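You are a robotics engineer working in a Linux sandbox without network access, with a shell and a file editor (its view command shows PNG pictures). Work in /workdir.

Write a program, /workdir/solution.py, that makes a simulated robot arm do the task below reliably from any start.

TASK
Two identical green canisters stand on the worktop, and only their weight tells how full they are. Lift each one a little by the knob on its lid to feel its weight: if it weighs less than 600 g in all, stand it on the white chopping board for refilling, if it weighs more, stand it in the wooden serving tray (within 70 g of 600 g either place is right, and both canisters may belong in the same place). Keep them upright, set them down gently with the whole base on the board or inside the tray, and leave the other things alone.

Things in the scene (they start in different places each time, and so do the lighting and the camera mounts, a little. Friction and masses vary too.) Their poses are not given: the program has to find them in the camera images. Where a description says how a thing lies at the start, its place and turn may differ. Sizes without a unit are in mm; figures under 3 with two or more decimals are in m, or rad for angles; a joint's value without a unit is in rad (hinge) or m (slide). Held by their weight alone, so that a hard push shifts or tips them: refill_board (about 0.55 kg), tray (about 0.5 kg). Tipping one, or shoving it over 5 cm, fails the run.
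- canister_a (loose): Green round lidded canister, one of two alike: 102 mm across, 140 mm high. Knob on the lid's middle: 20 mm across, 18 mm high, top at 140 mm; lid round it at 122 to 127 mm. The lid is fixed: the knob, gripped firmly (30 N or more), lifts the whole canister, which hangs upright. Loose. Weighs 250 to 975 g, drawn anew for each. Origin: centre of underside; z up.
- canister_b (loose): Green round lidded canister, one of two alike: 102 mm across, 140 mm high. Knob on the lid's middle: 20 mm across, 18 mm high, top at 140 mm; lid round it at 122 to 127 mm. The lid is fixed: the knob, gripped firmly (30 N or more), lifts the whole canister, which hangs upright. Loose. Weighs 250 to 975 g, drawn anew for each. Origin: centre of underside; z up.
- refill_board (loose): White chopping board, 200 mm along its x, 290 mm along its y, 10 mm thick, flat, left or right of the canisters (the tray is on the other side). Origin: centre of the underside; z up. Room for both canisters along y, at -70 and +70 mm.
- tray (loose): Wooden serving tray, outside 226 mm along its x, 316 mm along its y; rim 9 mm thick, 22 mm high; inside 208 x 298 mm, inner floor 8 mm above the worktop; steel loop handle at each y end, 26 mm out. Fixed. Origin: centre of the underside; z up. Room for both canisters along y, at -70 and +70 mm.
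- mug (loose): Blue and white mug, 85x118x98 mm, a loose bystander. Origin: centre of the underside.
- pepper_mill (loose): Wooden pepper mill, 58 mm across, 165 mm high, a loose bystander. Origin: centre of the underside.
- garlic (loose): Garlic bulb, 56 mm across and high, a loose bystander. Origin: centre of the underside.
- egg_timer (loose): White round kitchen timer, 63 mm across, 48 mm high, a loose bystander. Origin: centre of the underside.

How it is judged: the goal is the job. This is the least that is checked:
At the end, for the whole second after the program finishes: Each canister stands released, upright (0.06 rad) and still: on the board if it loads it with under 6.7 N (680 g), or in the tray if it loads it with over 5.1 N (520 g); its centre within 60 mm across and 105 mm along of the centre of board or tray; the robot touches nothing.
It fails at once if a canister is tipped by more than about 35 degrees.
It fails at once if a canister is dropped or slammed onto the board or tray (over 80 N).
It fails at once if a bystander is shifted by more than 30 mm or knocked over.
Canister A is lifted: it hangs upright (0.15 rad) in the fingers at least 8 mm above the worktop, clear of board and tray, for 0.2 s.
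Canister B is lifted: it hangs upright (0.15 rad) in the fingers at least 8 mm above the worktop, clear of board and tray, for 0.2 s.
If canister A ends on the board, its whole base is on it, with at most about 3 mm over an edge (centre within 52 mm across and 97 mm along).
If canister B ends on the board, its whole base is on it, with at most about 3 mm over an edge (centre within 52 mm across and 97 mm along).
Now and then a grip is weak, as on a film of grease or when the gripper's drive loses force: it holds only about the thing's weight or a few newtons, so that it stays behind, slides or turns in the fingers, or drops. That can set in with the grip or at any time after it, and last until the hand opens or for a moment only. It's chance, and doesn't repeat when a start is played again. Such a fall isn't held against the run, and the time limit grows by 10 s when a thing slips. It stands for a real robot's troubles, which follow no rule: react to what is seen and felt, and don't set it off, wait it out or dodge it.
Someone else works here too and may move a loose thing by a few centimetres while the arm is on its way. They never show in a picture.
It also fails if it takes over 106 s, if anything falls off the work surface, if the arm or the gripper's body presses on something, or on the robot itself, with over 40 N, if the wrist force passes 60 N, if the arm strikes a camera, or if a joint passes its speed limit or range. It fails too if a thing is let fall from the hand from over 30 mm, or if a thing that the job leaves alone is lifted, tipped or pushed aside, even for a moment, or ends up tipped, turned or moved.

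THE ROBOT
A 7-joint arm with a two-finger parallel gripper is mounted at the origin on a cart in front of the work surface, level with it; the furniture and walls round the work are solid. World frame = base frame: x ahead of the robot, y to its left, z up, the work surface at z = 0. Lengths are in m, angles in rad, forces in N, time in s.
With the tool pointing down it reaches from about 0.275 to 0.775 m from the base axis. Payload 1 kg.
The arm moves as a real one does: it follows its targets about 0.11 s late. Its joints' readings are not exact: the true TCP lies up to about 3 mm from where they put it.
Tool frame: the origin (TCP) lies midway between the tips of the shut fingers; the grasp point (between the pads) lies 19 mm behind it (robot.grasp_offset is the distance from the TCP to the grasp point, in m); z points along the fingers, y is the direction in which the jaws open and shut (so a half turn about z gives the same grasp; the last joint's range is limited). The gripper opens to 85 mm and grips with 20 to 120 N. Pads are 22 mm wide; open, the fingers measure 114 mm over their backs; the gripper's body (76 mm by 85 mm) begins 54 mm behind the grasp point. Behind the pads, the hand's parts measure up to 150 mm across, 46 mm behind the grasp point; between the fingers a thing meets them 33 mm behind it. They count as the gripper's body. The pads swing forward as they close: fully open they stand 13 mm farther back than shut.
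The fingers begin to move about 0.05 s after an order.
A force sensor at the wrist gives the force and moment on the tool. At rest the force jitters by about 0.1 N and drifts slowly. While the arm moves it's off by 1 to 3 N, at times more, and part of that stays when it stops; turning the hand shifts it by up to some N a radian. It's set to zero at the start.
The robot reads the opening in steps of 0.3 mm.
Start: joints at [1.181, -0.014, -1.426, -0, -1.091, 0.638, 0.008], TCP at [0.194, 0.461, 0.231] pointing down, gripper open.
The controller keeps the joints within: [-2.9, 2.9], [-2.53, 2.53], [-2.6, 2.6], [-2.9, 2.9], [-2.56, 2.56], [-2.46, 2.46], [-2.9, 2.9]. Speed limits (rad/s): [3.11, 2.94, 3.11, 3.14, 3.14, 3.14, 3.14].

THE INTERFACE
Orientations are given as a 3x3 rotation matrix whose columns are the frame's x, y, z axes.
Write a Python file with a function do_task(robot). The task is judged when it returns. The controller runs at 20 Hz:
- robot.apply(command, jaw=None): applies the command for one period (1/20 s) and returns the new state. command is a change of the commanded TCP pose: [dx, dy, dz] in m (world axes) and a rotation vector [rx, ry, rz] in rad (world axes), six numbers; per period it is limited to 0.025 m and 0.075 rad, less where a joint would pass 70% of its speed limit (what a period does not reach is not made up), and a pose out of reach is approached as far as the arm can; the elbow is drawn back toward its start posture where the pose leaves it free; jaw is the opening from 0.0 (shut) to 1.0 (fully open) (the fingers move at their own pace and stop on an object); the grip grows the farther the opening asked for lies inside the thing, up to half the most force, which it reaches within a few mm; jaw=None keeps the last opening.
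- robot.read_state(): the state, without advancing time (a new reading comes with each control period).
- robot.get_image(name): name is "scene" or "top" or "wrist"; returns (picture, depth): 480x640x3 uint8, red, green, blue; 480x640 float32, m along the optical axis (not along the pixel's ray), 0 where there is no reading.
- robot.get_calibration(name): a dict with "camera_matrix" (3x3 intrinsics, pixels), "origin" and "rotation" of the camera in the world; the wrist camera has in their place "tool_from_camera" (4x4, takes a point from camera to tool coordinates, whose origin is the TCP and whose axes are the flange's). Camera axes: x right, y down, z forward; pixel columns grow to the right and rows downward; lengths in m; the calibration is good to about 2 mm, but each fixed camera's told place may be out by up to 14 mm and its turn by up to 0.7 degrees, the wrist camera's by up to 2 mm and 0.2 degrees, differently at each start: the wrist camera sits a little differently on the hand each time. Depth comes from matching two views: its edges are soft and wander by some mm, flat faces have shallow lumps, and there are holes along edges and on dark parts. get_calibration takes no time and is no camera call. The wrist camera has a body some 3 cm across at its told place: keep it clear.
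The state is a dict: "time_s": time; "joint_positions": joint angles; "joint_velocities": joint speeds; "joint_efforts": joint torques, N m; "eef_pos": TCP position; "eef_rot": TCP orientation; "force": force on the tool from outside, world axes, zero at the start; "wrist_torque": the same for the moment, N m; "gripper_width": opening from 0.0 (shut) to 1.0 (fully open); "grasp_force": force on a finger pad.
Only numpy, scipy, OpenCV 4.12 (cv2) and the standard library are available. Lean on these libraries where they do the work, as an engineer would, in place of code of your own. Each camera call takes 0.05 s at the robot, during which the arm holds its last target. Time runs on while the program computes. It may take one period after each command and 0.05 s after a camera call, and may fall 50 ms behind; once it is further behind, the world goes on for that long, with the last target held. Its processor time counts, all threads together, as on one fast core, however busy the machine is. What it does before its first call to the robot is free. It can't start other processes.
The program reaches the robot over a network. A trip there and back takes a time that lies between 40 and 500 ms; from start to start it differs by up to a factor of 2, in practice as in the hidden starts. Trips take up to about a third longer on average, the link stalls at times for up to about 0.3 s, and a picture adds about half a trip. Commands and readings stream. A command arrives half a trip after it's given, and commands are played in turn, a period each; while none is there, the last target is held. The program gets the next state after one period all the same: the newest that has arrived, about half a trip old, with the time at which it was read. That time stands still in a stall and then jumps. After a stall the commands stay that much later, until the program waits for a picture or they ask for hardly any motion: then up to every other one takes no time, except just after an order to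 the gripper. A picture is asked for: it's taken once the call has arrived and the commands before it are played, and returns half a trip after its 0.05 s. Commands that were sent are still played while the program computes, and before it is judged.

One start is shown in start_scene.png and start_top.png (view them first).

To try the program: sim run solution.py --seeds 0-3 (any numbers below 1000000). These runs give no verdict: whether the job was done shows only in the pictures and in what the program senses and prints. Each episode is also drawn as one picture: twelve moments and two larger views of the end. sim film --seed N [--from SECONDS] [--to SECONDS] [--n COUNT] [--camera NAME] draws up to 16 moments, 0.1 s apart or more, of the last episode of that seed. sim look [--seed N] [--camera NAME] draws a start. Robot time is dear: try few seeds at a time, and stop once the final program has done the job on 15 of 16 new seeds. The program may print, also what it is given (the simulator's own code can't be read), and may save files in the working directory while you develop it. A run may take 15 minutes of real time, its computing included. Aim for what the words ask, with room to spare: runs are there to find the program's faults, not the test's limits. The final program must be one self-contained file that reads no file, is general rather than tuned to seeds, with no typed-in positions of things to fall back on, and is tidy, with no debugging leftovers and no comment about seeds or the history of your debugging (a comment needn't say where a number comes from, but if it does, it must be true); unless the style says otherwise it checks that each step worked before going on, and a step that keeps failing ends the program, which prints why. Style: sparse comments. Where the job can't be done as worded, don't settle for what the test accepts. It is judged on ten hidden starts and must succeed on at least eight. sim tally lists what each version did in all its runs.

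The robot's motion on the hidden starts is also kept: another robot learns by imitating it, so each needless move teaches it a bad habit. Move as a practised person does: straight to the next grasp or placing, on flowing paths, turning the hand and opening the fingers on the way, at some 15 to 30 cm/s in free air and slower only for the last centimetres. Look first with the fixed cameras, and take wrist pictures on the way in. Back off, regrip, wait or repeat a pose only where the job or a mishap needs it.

View /workdir/start_scene.png

View /workdir/start_top.png

```bash
cd /workdir; ls -la; sim --help; sim run --help; sim film --help; sim look --help; nproc; python3 -V
```

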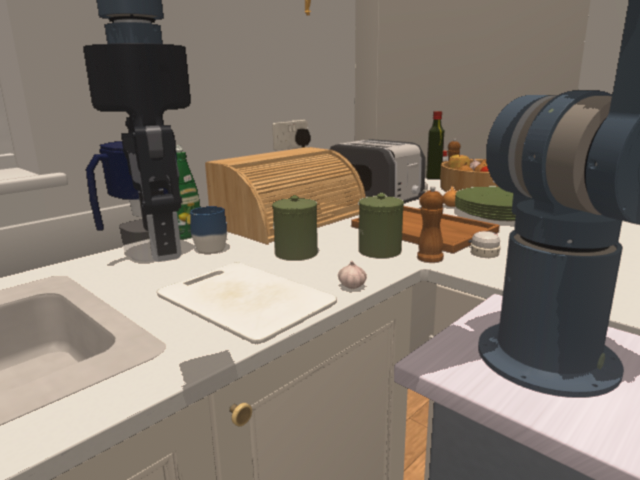

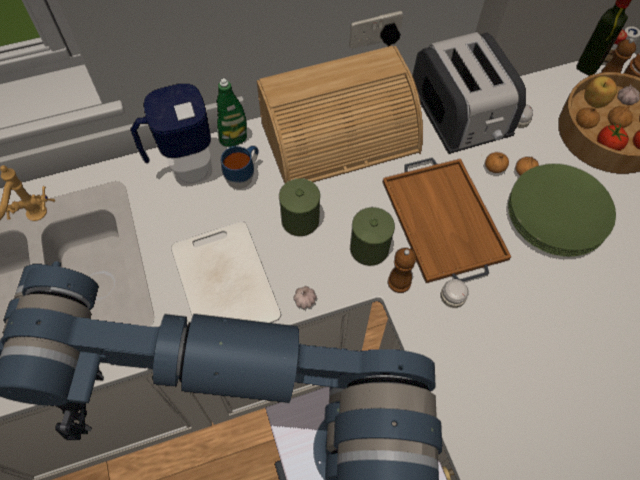

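```text
total 804
drwxr-xr-x  3 agent agent   4096 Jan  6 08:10 .
drwxr-xr-x 23 root  root    4096 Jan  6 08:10 ..
drwxr-xr-x  2 agent agent   4096 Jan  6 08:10 pics
-rw-r--r--  1 agent agent 314886 Jan  1  1970 start_scene.png
-rw-r--r--  1 agent agent 493912 Jan  1  1970 start_top.png
usage: sim [-h] {run,look,film,tally} ...

positional arguments:
  {run,look,film,tally}

options:
  -h, --help            show this help message and exit
usage: sim run [-h] [--seeds SEEDS] [--film] program

positional arguments:
  program

options:
  -h, --help     show this help message and exit
  --seeds SEEDS
  --film
usage: sim film [-h] [--seed SEED] [--from START] [--to STOP] [--n N]
                [--camera CAMERA]

options:
  -h, --help       show this help message and exit
  --seed SEED
  --from START
  --to STOP
  --n N
  --camera CAMERA
usage: sim look [-h] [--seed SEED] [--camera CAMERA]

options:
  -h, --help       show this help message and exit
  --seed SEED
  --camera CAMERA
4
Python 3.13.15
```

```bash
cd /workdir; mkdir -p data; cat > cap.py <<'E'
import numpy as np, pickle, time, os
def do_task(robot):
    d={}
    s=robot.read_state(); d['s0']=s
    print(s)
    for n in ['top','scene','wrist']:
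        d[n]=robot.get_image(n); d[n+'_cal']=robot.get_calibration(n)
        print(n,d[n+'_cal'],robot.read_state()['time_s'])
    print(robot.grasp_offset,[a for a in dir(robot) if not a.startswith('_')])
    for i in range(6):
        s=robot.apply([0]*6); print(s['time_s'],s['force'])
    k=len([f for f in os.listdir('data') if f.startswith('cap')])
    pickle.dump(d,open('data/cap%d_%d.pkl'%(k,int(abs(d['top_cal']['origin'][0])*1e6)),'wb'))
E
time sim run cap.py --seeds 0-1; ls data pics
```

```text
seed 0: ran (2.38 s)
  peaks (forces smoothed over 0.04 s; joint_speed as a share of its limit): {'wrist_N': 0.02, 'joint_speed': 0.0}
  printed:
    {'time_s': 0.0, 'joint_positions': array([ 1.18057965e+00, -1.37596798e-02, -1.42673468e+00,  6.39377922e-05,
           -1.09149279e+00,  6.38345094e-01,  7.63838024e-03]), 'joint_velocities': array([-1.48628224e-03, -6.32326294e-04, -1.16225596e-03, -2.55250929e-04,
            4.09687349e-04,  2.16737940e-03,  8.31631802e-05]), 'joint_efforts': array([-4.09979279e-02, -3.54187910e+01,  2.89533807e+01, -1.07808374e+00,
            1.92106031e+00,  1.61255875e-02,  3.98539883e-02]), 'eef_pos': array([0.19355943, 0.46067627, 0.23070584]), 'eef_rot': array([[ 3.87432207e-01,  9.21898049e-01, -5.22544990e-04],
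           [ 9.21897388e-01, -3.87432556e-01, -1.10448219e-03],
           [-1.22067092e-03, -5.38208881e-05, -9.99999254e-01]]), 'force': array([0., 0., 0.]), 'wrist_torque': array([-0.00321296, -0.00207826, -0.0048328 ]), 'grasp_force': 0.0, 'gripper_width': 0.9993442622950818}
    top {'camera_matrix': array([[607.49206501,   0.        , 307.70946434],
           [  0.        , 607.49206501, 231.93804673],
           [  0.        ,   0.        ,   1.        ]]), 'origin': array([-0.19040279,  0.16601598,  1.36100665]), 'rotation': array([[-0.31457667, -0.82795616,  0.46425221],
           [-0.94922605,  0.27264257, -0.15695839],
           [ 0.00337975, -0.49005574, -0.87168454]])} 0.175
    scene {'camera_matrix': array([[477.04316695,   0.        , 318.60372743],
           [  0.        , 477.04316695, 234.41161204],
           [  0.        ,   0.        ,   1.        ]]), 'origin': array([-0.19612305,  0.6127963 ,  0.37437433]), 'rotation': array([[-0.73570043, -0.20555641,  0.64536148],
           [-0.67679007,  0.26033023, -0.68860974],
           [-0.02645896, -0.94338472, -0.33064361]])} 0.4167
    wrist {'camera_matrix': array([[375.92960664,   0.        , 318.06811104],
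           [  0.        , 375.92960664, 241.61709952],
           [  0.        ,   0.        ,   1.        ]]), 'tool_from_camera': array([[-1.11427926e-03, -9.50375181e-01, -3.11104120e-01,
             8.04601201e-02],
           [ 9.99999326e-01, -9.57208356e-04, -6.57565843e-04,
             1.73352449e-02],
           [ 3.27142794e-04, -3.11104643e-01,  9.50375607e-01,
            -1.42255624e-01],
           [ 0.00000000e+00,  0.00000000e+00,  0.00000000e+00,
             1.00000000e+00]])} 0.6417
    0.0187 ['MotionError', 'apply', 'get_calibration', 'get_image', 'grasp_offset', 'read_state']
    0.6833 [-0.0236559  -0.11165688  0.09585542]
    0.7167 [0.00307036 0.04492024 0.05692775]
    0.7833 [-0.12397066  0.13385989 -0.02221997]
    0.825 [-0.06989459 -0.0245269  -0.04202647]
    0.875 [0.05139854 0.11647163 0.04869908]
    0.9333 [-0.02504535  0.06442443 -0.18034251]
seed 1: ran (2.52 s)
  peaks (forces smoothed over 0.04 s; joint_speed as a share of its limit): {'wrist_N': 0.02, 'joint_speed': 0.0}
  printed:
    {'time_s': 0.0, 'joint_positions': array([ 1.18060433e+00, -1.37370604e-02, -1.42676910e+00,  3.93701266e-05,
           -1.09148582e+00,  6.38410378e-01,  7.58959562e-03]), 'joint_velocities': array([-1.26646049e-03, -7.40577512e-05,  1.70574573e-03,  1.04520377e-03,
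            5.98383822e-04,  1.02633290e-03,  5.13834059e-04]), 'joint_efforts': array([-3.51887385e-02, -3.53755651e+01,  2.89741609e+01, -1.02662816e+00,
            1.95956538e+00,  3.27273563e-02,  3.91771872e-02]), 'eef_pos': array([0.19354596, 0.46064849, 0.23067805]), 'eef_rot': array([[ 3.87368007e-01,  9.21925014e-01, -5.43958670e-04],
           [ 9.21924207e-01, -3.87368388e-01, -1.22040274e-03],
           [-1.33583221e-03, -2.87436881e-05, -9.99999107e-01]]), 'force': array([0., 0., 0.]), 'wrist_torque': array([ 0.00476906, -0.01091138,  0.00322824]), 'grasp_force': 0.0, 'gripper_width': 0.9993442622950818}
    top {'camera_matrix': array([[607.49206501,   0.        , 307.70946434],
           [  0.        , 607.49206501, 231.93804673],
           [  0.        ,   0.        ,   1.        ]]), 'origin': array([-0.20052077,  0.15834526,  1.35017094]), 'rotation': array([[-0.35383711, -0.82088962,  0.4482628 ],
           [-0.93516407,  0.31888451, -0.15421036],
           [-0.01635438, -0.47376461, -0.88049965]])} 0.1917
    scene {'camera_matrix': array([[477.04316695,   0.        , 318.60372743],
           [  0.        , 477.04316695, 234.41161204],
           [  0.        ,   0.        ,   1.        ]]), 'origin': array([-0.17649102,  0.63351792,  0.36938178]), 'rotation': array([[-0.70781685, -0.22806695,  0.66856621],
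           [-0.70634797,  0.23954711, -0.66610039],
           [-0.00823762, -0.94371746, -0.33065011]])} 0.4917
    wrist {'camera_matrix': array([[375.92960664,   0.        , 318.06811104],
           [  0.        , 375.92960664, 241.61709952],
           [  0.        ,   0.        ,   1.        ]]), 'tool_from_camera': array([[-1.11427926e-03, -9.50375181e-01, -3.11104120e-01,
             8.04602215e-02],
           [ 9.99999326e-01, -9.57208356e-04, -6.57565843e-04,
             1.73346612e-02],
           [ 3.27142794e-04, -3.11104643e-01,  9.50375607e-01,
            -1.42256258e-01],
           [ 0.00000000e+00,  0.00000000e+00,  0.00000000e+00,
             1.00000000e+00]])} 0.75
    0.0187 ['MotionError', 'apply', 'get_calibration', 'get_image', 'grasp_offset', 'read_state']
    0.8 [0.06063289 0.02654618 0.04203616]
    0.8417 [ 0.1208818  -0.02239049  0.12439672]
    0.9 [ 0.00311765 -0.04716045 -0.03797836]
    0.9417 [0.03551634 0.1173533  0.0296119 ]
    1.0 [ 0.00098641 -0.03518395  0.1601628 ]
    1.0583 [ 0.06661352 -0.11493189  0.00221433]
seed 0 drawn, picture: /workdir/pics/film_2_0.png
seed 1 drawn, picture: /workdir/pics/film_2_1.png
2 run
data:
cap0_200520.pkl
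cap1_190402.pkl

pics:
film_2_0.png
film_2_1.png

real	0m10.634s
user	0m0.019s
sys	0m0.011s
```

```bash
cd /workdir; sim run cap.py --seeds 2-11 | grep -E "^seed|^ +0\.[0-9]+ \[" | head -40; ls data; python3 -c "import matplotlib" ; cat > mont.py <<'E'
import pickle,glob,cv2,numpy as np
fs=sorted(glob.glob('data/cap*.pkl'))
for n in ['top','scene']:
    ims=[pickle.load(open(f,'rb'))[n][0][:,:,::-1] for f in fs]
    cv2.imwrite(f'pics/m_{n}.png',np.vstack([np.hstack(ims[i:i+3]) for i in range(0,12,3)]))
E
python3 mont.py
```

View /workdir/pics/m_top.png

View /workdir/pics/m_scene.png

View /workdir/pics/film_2_0.png

```text
seed 2: ran (2.38 s)
    0.0187 ['MotionError', 'apply', 'get_calibration', 'get_image', 'grasp_offset', 'read_state']
    0.6917 [ 0.07818039  0.09451972 -0.05862576]
    0.75 [ 0.06267362 -0.04593118 -0.00988592]
    0.8 [-0.12242051  0.00036364  0.10782262]
    0.85 [ 0.10259613 -0.11969039  0.00831825]
    0.9 [-0.0991365   0.16567131  0.13484618]
    0.95 [0.07025596 0.08434369 0.09657928]
seed 3: ran (2.49 s)
    0.0187 ['MotionError', 'apply', 'get_calibration', 'get_image', 'grasp_offset', 'read_state']
    0.775 [-0.08279951 -0.00293577 -0.02881558]
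    0.825 [-0.05883984 -0.00557444 -0.03073809]
    0.8667 [0.10177132 0.03442822 0.01451457]
    0.9167 [-0.13831099  0.11299298 -0.05389901]
    0.9583 [0.02505981 0.0303488  0.02613593]
seed 4: ran (2.6 s)
    0.0187 ['MotionError', 'apply', 'get_calibration', 'get_image', 'grasp_offset', 'read_state']
    0.875 [0.09862156 0.06060756 0.09401148]
    0.9167 [-0.11398565  0.05810616  0.04139157]
    0.9833 [0.07922661 0.03438448 0.06627905]
seed 5: ran (2.32 s)
    0.0187 ['MotionError', 'apply', 'get_calibration', 'get_image', 'grasp_offset', 'read_state']
    0.625 [ 0.13905517 -0.0780116   0.12033282]
    0.6917 [ 0.03094179 -0.13578946  0.15341109]
    0.7417 [ 0.07392638 -0.15376864 -0.06301329]
    0.8 [-0.00896758 -0.00399132  0.07205066]
    0.8417 [-0.15871228  0.06620317  0.04401549]
    0.9 [-0.10885901 -0.10510026  0.03608768]
seed 6: ran (2.6 s)
    0.0187 ['MotionError', 'apply', 'get_calibration', 'get_image', 'grasp_offset', 'read_state']
    0.7083 [-0.05395415 -0.00685749 -0.05920482]
    0.7667 [0.00092602 0.05554023 0.01189599]
    0.8167 [-0.15529964  0.09622347 -0.14940261]
    0.8667 [0.01595379 0.04786149 0.0397316 ]
    0.9083 [ 0.09376989 -0.07005094 -0.05297562]
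    0.95 [ 0.01597973 -0.00265955 -0.03160589]
seed 7: ran (2.25 s)
    0.0187 ['MotionError', 'apply', 'get_calibration', 'get_image', 'grasp_offset', 'read_state']
    0.5917 [0.0328755  0.01480149 0.04413667]
    0.65 [-0.06698617 -0.05613568  0.01225833]
cap0_200520.pkl
cap10_206539.pkl
cap11_223202.pkl
cap1_190402.pkl
cap2_207235.pkl
cap3_192916.pkl
cap4_219757.pkl
cap5_196690.pkl
cap6_215515.pkl
cap7_201212.pkl
cap8_217091.pkl
cap9_221062.pkl
Traceback (most recent call last):
  File "<string>", line 1, in <module>
    import matplotlib
ModuleNotFoundError: No module named 'matplotlib'
```

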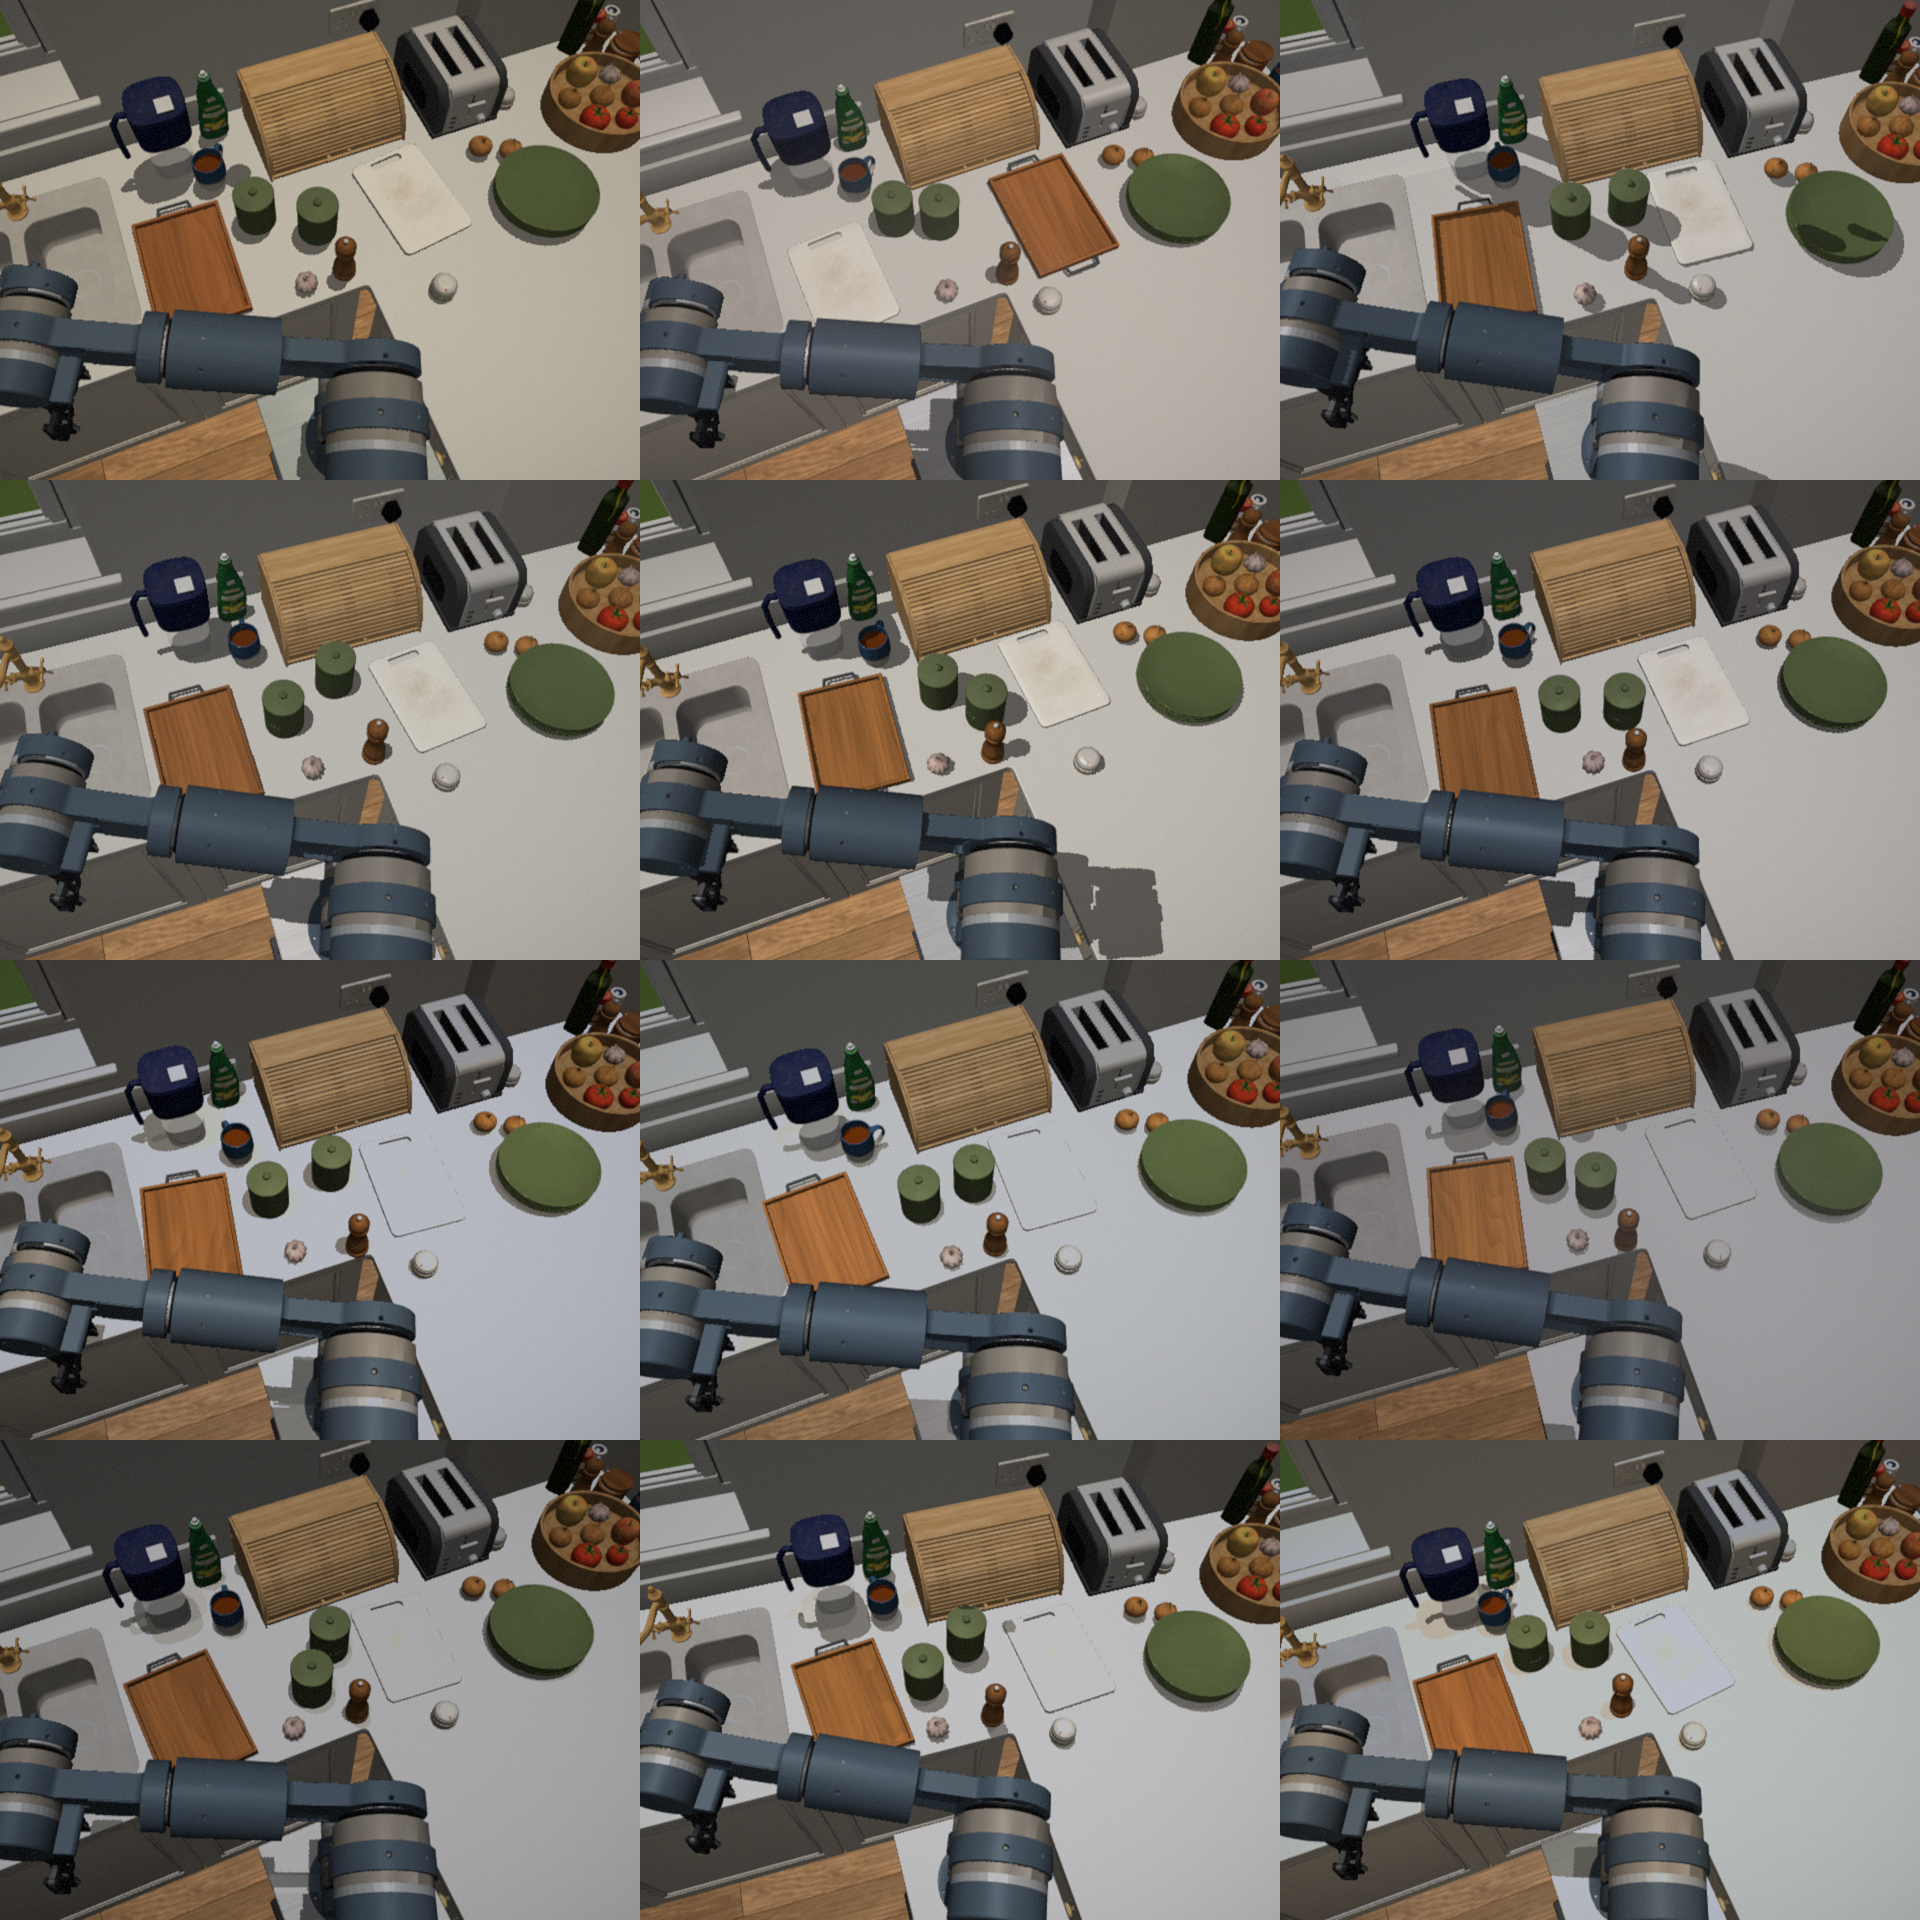

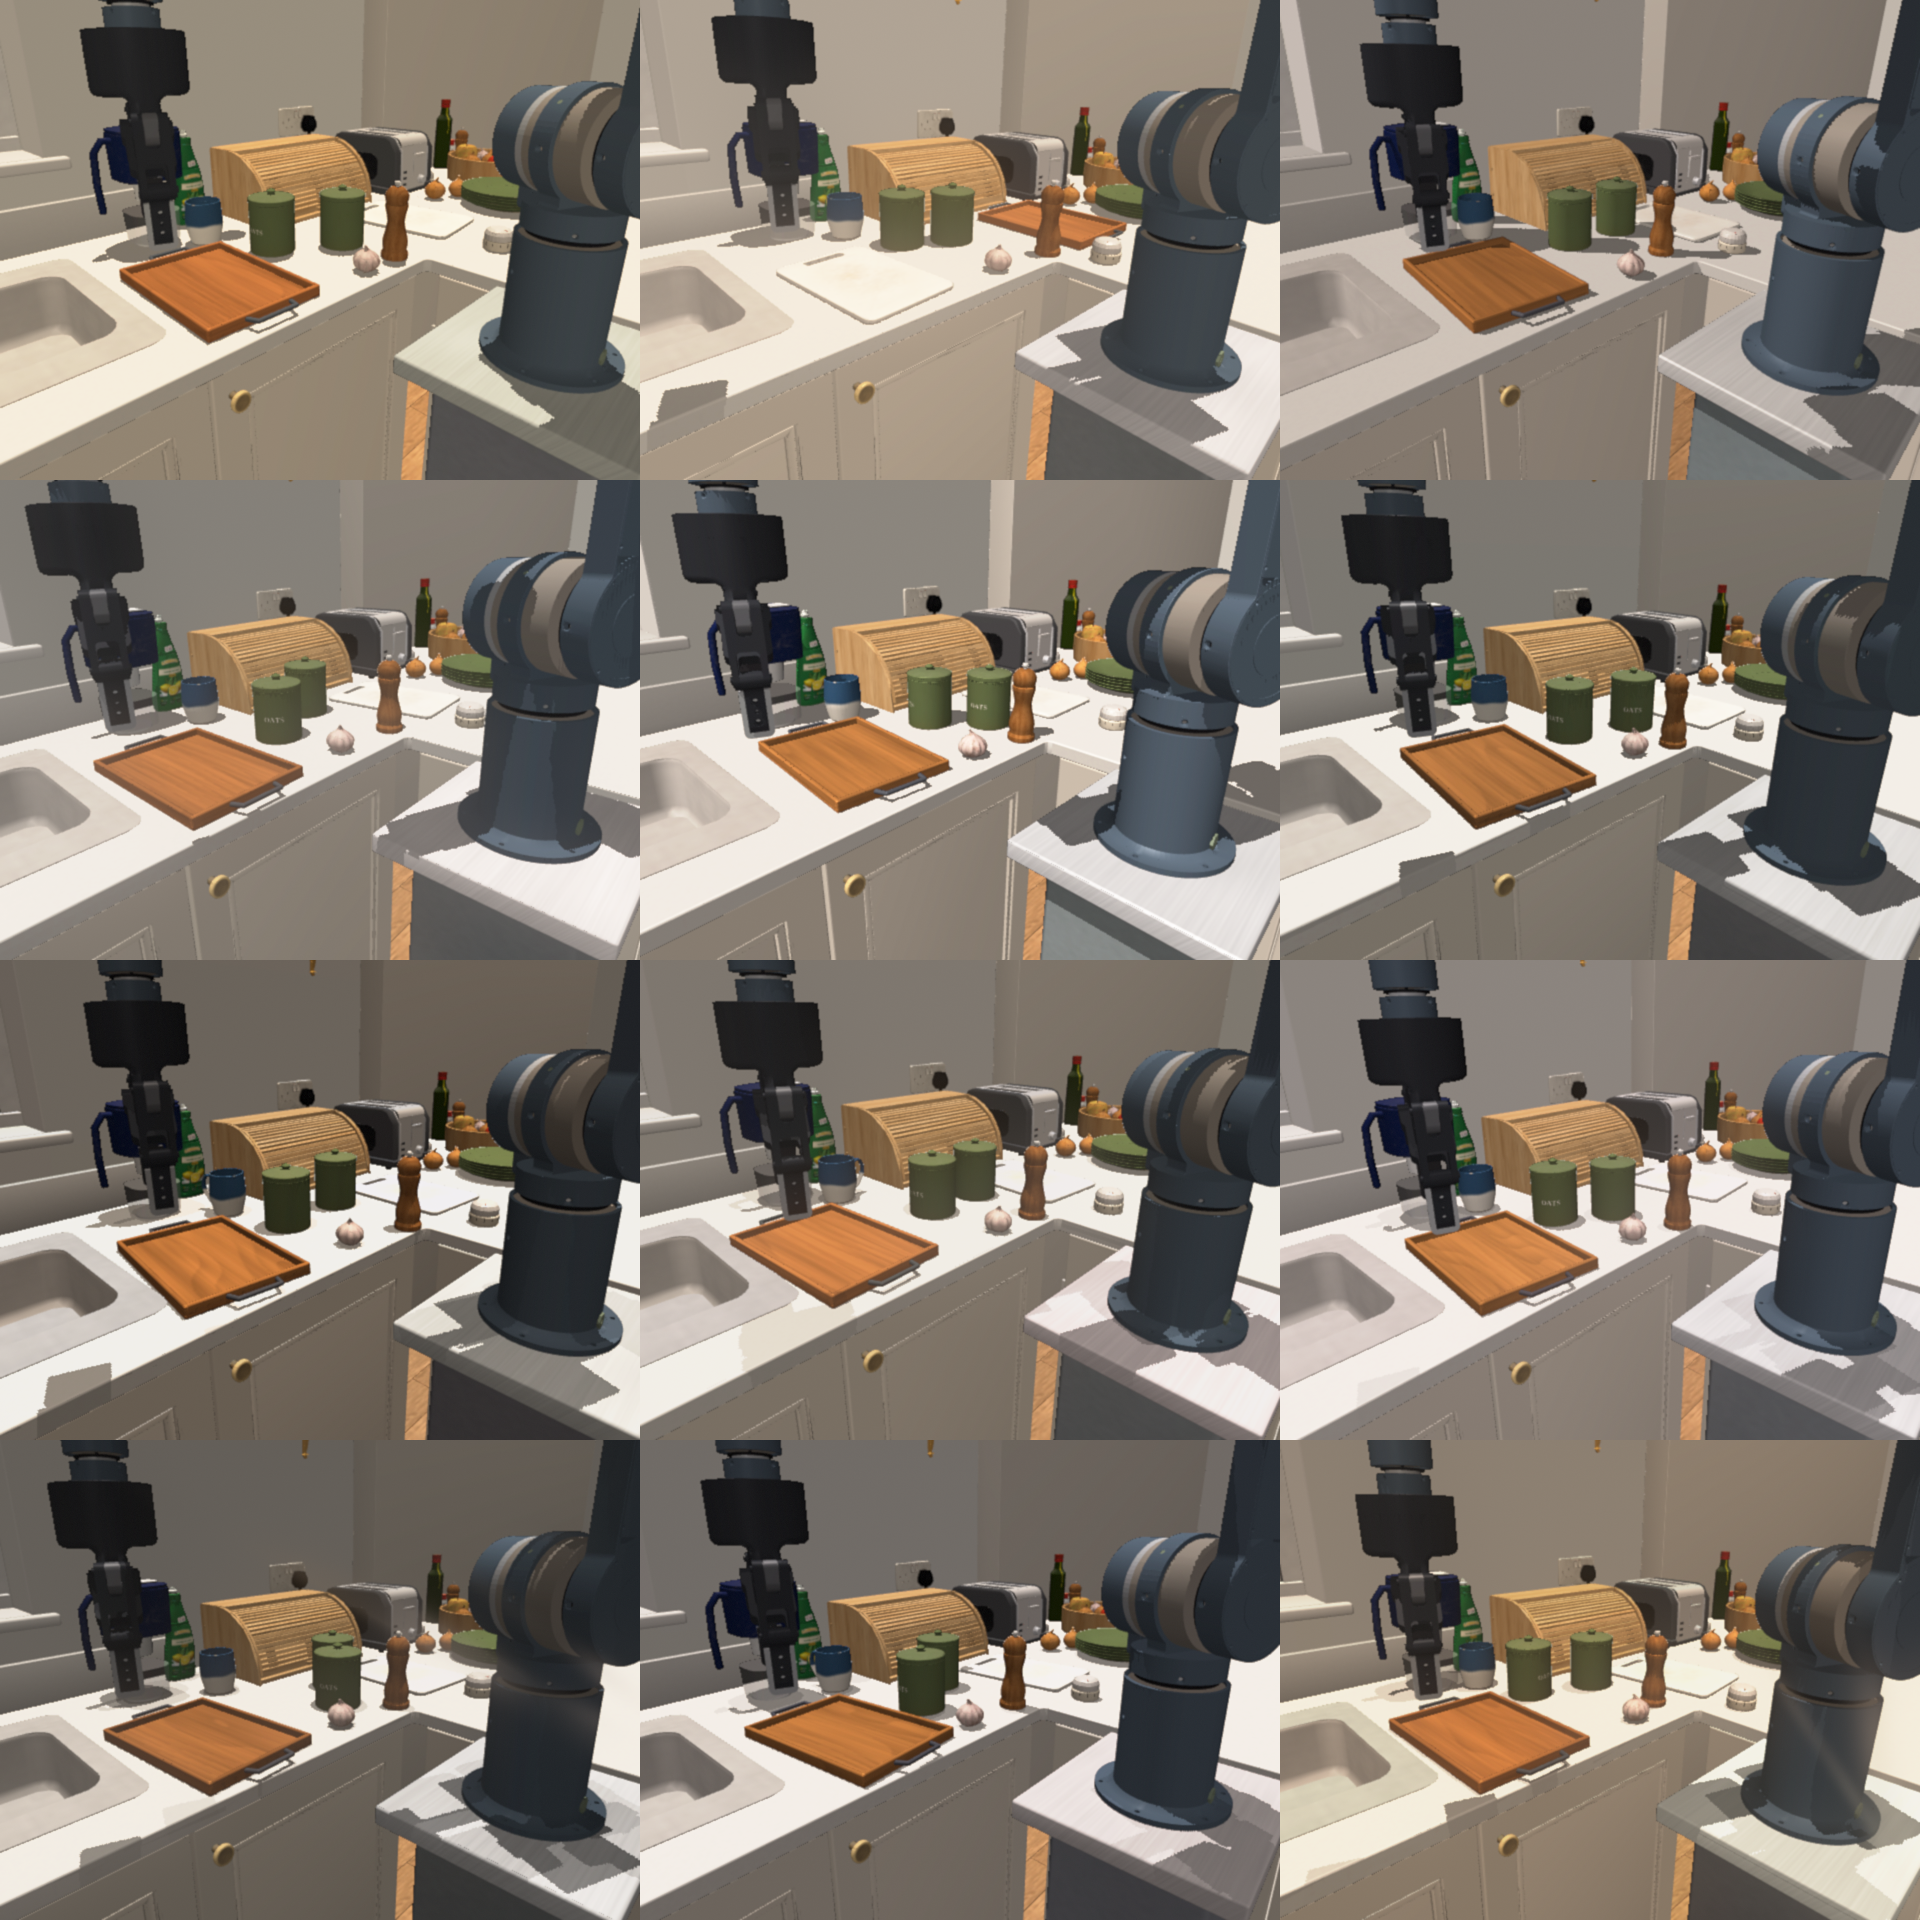

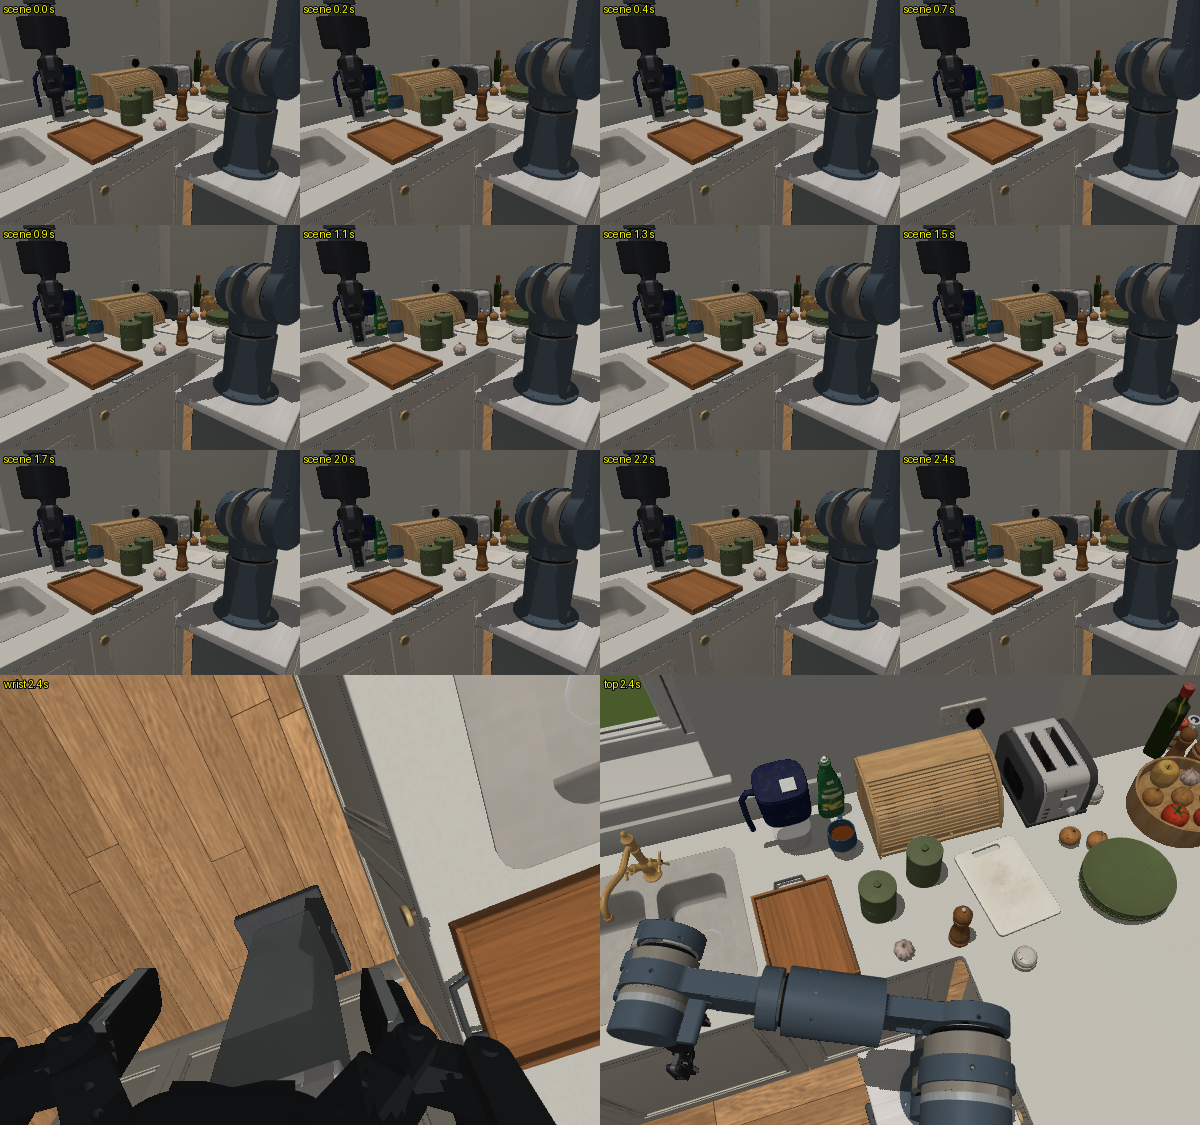

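```bash
cd /workdir; cat > hm.py <<'E'
import pickle,glob,cv2,numpy as np
fs=sorted(glob.glob('data/cap*.pkl'))
def cloud(dep,K,R,o):
    v,u=np.mgrid[:480,:640]
    P=np.stack([(u-K[0,2])/K[0,0]*dep,(v-K[1,2])/K[1,1]*dep,dep],-1)
    return P@R.T+o
rows=[]
for f in [fs[0],fs[1],fs[6],fs[8]]:
    d=pickle.load(open(f,'rb')); row=[]
    for n in ['top','scene']:
        c=d[n+'_cal']; P=cloud(d[n][1],c['camera_matrix'],c['rotation'],c['origin'])
        ok=d[n][1]>0
        m=ok&(abs(P[...,2])<.03)&(P[...,0]>.35)&(P[...,0]<.8)&(abs(P[...,1])<.5)
        Q=P[m];A=np.c_[Q[:,:2],np.ones(len(Q))];w=np.ones(len(Q),bool)
        for t in [.01,.005,.003,.003,.002,.002,.002]:
            k=np.linalg.lstsq(A[w],Q[w,2],rcond=None)[0];w=abs(A@k-Q[:,2])<t
        print(f,n,k,w.mean())
        h=P[...,2]-P[...,:2]@k[:2]-k[2]
        im=cv2.applyColorMap(np.clip((h+.01)/.04*255,0,255).astype('u1'),cv2.COLORMAP_TURBO);im[~ok]=0
        row.append(im)
        if n=='top':
            res=.002
            G=np.zeros((480,640,3),'u1')
            q=P[ok];col=d[n][0][ok][:,::-1];o=np.argsort(q[:,2]);q=q[o];col=col[o]
            r=((1.06-q[:,0])/res).astype(int);cc=((.64-q[:,1])/res).astype(int);mm=(r>=0)&(r<480)&(cc>=0)&(cc<640)&(q[:,2]<.35)
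            G[r[mm],cc[mm]]=col[mm]
            for x in np.arange(.2,1.05,.1): cv2.line(G,(0,int((1.06-x)/res)),(640,int((1.06-x)/res)),(255,255,0));cv2.putText(G,'%.1f'%x,(0,int((1.06-x)/res)),0,.5,(0,0,255))
            for y in np.arange(-.6,.61,.1): cv2.line(G,(int((.64-y)/res),0),(int((.64-y)/res),480),(255,255,0));cv2.putText(G,'%.1f'%y,(int((.64-y)/res),470),0,.5,(0,0,255))
            row.append(G)
    rows.append(np.hstack(row))
cv2.imwrite('pics/hm.png',np.vstack(rows))
E
python3 hm.py
```

View /workdir/pics/hm.png

```text
data/cap0_200520.pkl top [-0.00538987  0.00513691  0.00462355] 0.2175000613090713
data/cap0_200520.pkl scene [ 0.01065923 -0.00317606 -0.01068572] 0.29801171615733124
data/cap10_206539.pkl top [-0.01125046  0.00245712  0.00779899] 0.22115830115830115
data/cap10_206539.pkl scene [ 0.00266016 -0.00242567  0.00375308] 0.3386336866902238
data/cap4_219757.pkl top [-1.14689210e-02  5.69809663e-05 -4.72471020e-03] 0.19421521145052625
data/cap4_219757.pkl scene [ 0.0015896  -0.01378256  0.00490362] 0.2872226799719247
data/cap6_215515.pkl top [-0.00995467 -0.00916305  0.02109325] 0.2318154937906564
data/cap6_215515.pkl scene [ 0.00191456 -0.00561799  0.01218347] 0.2773903935358372
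```

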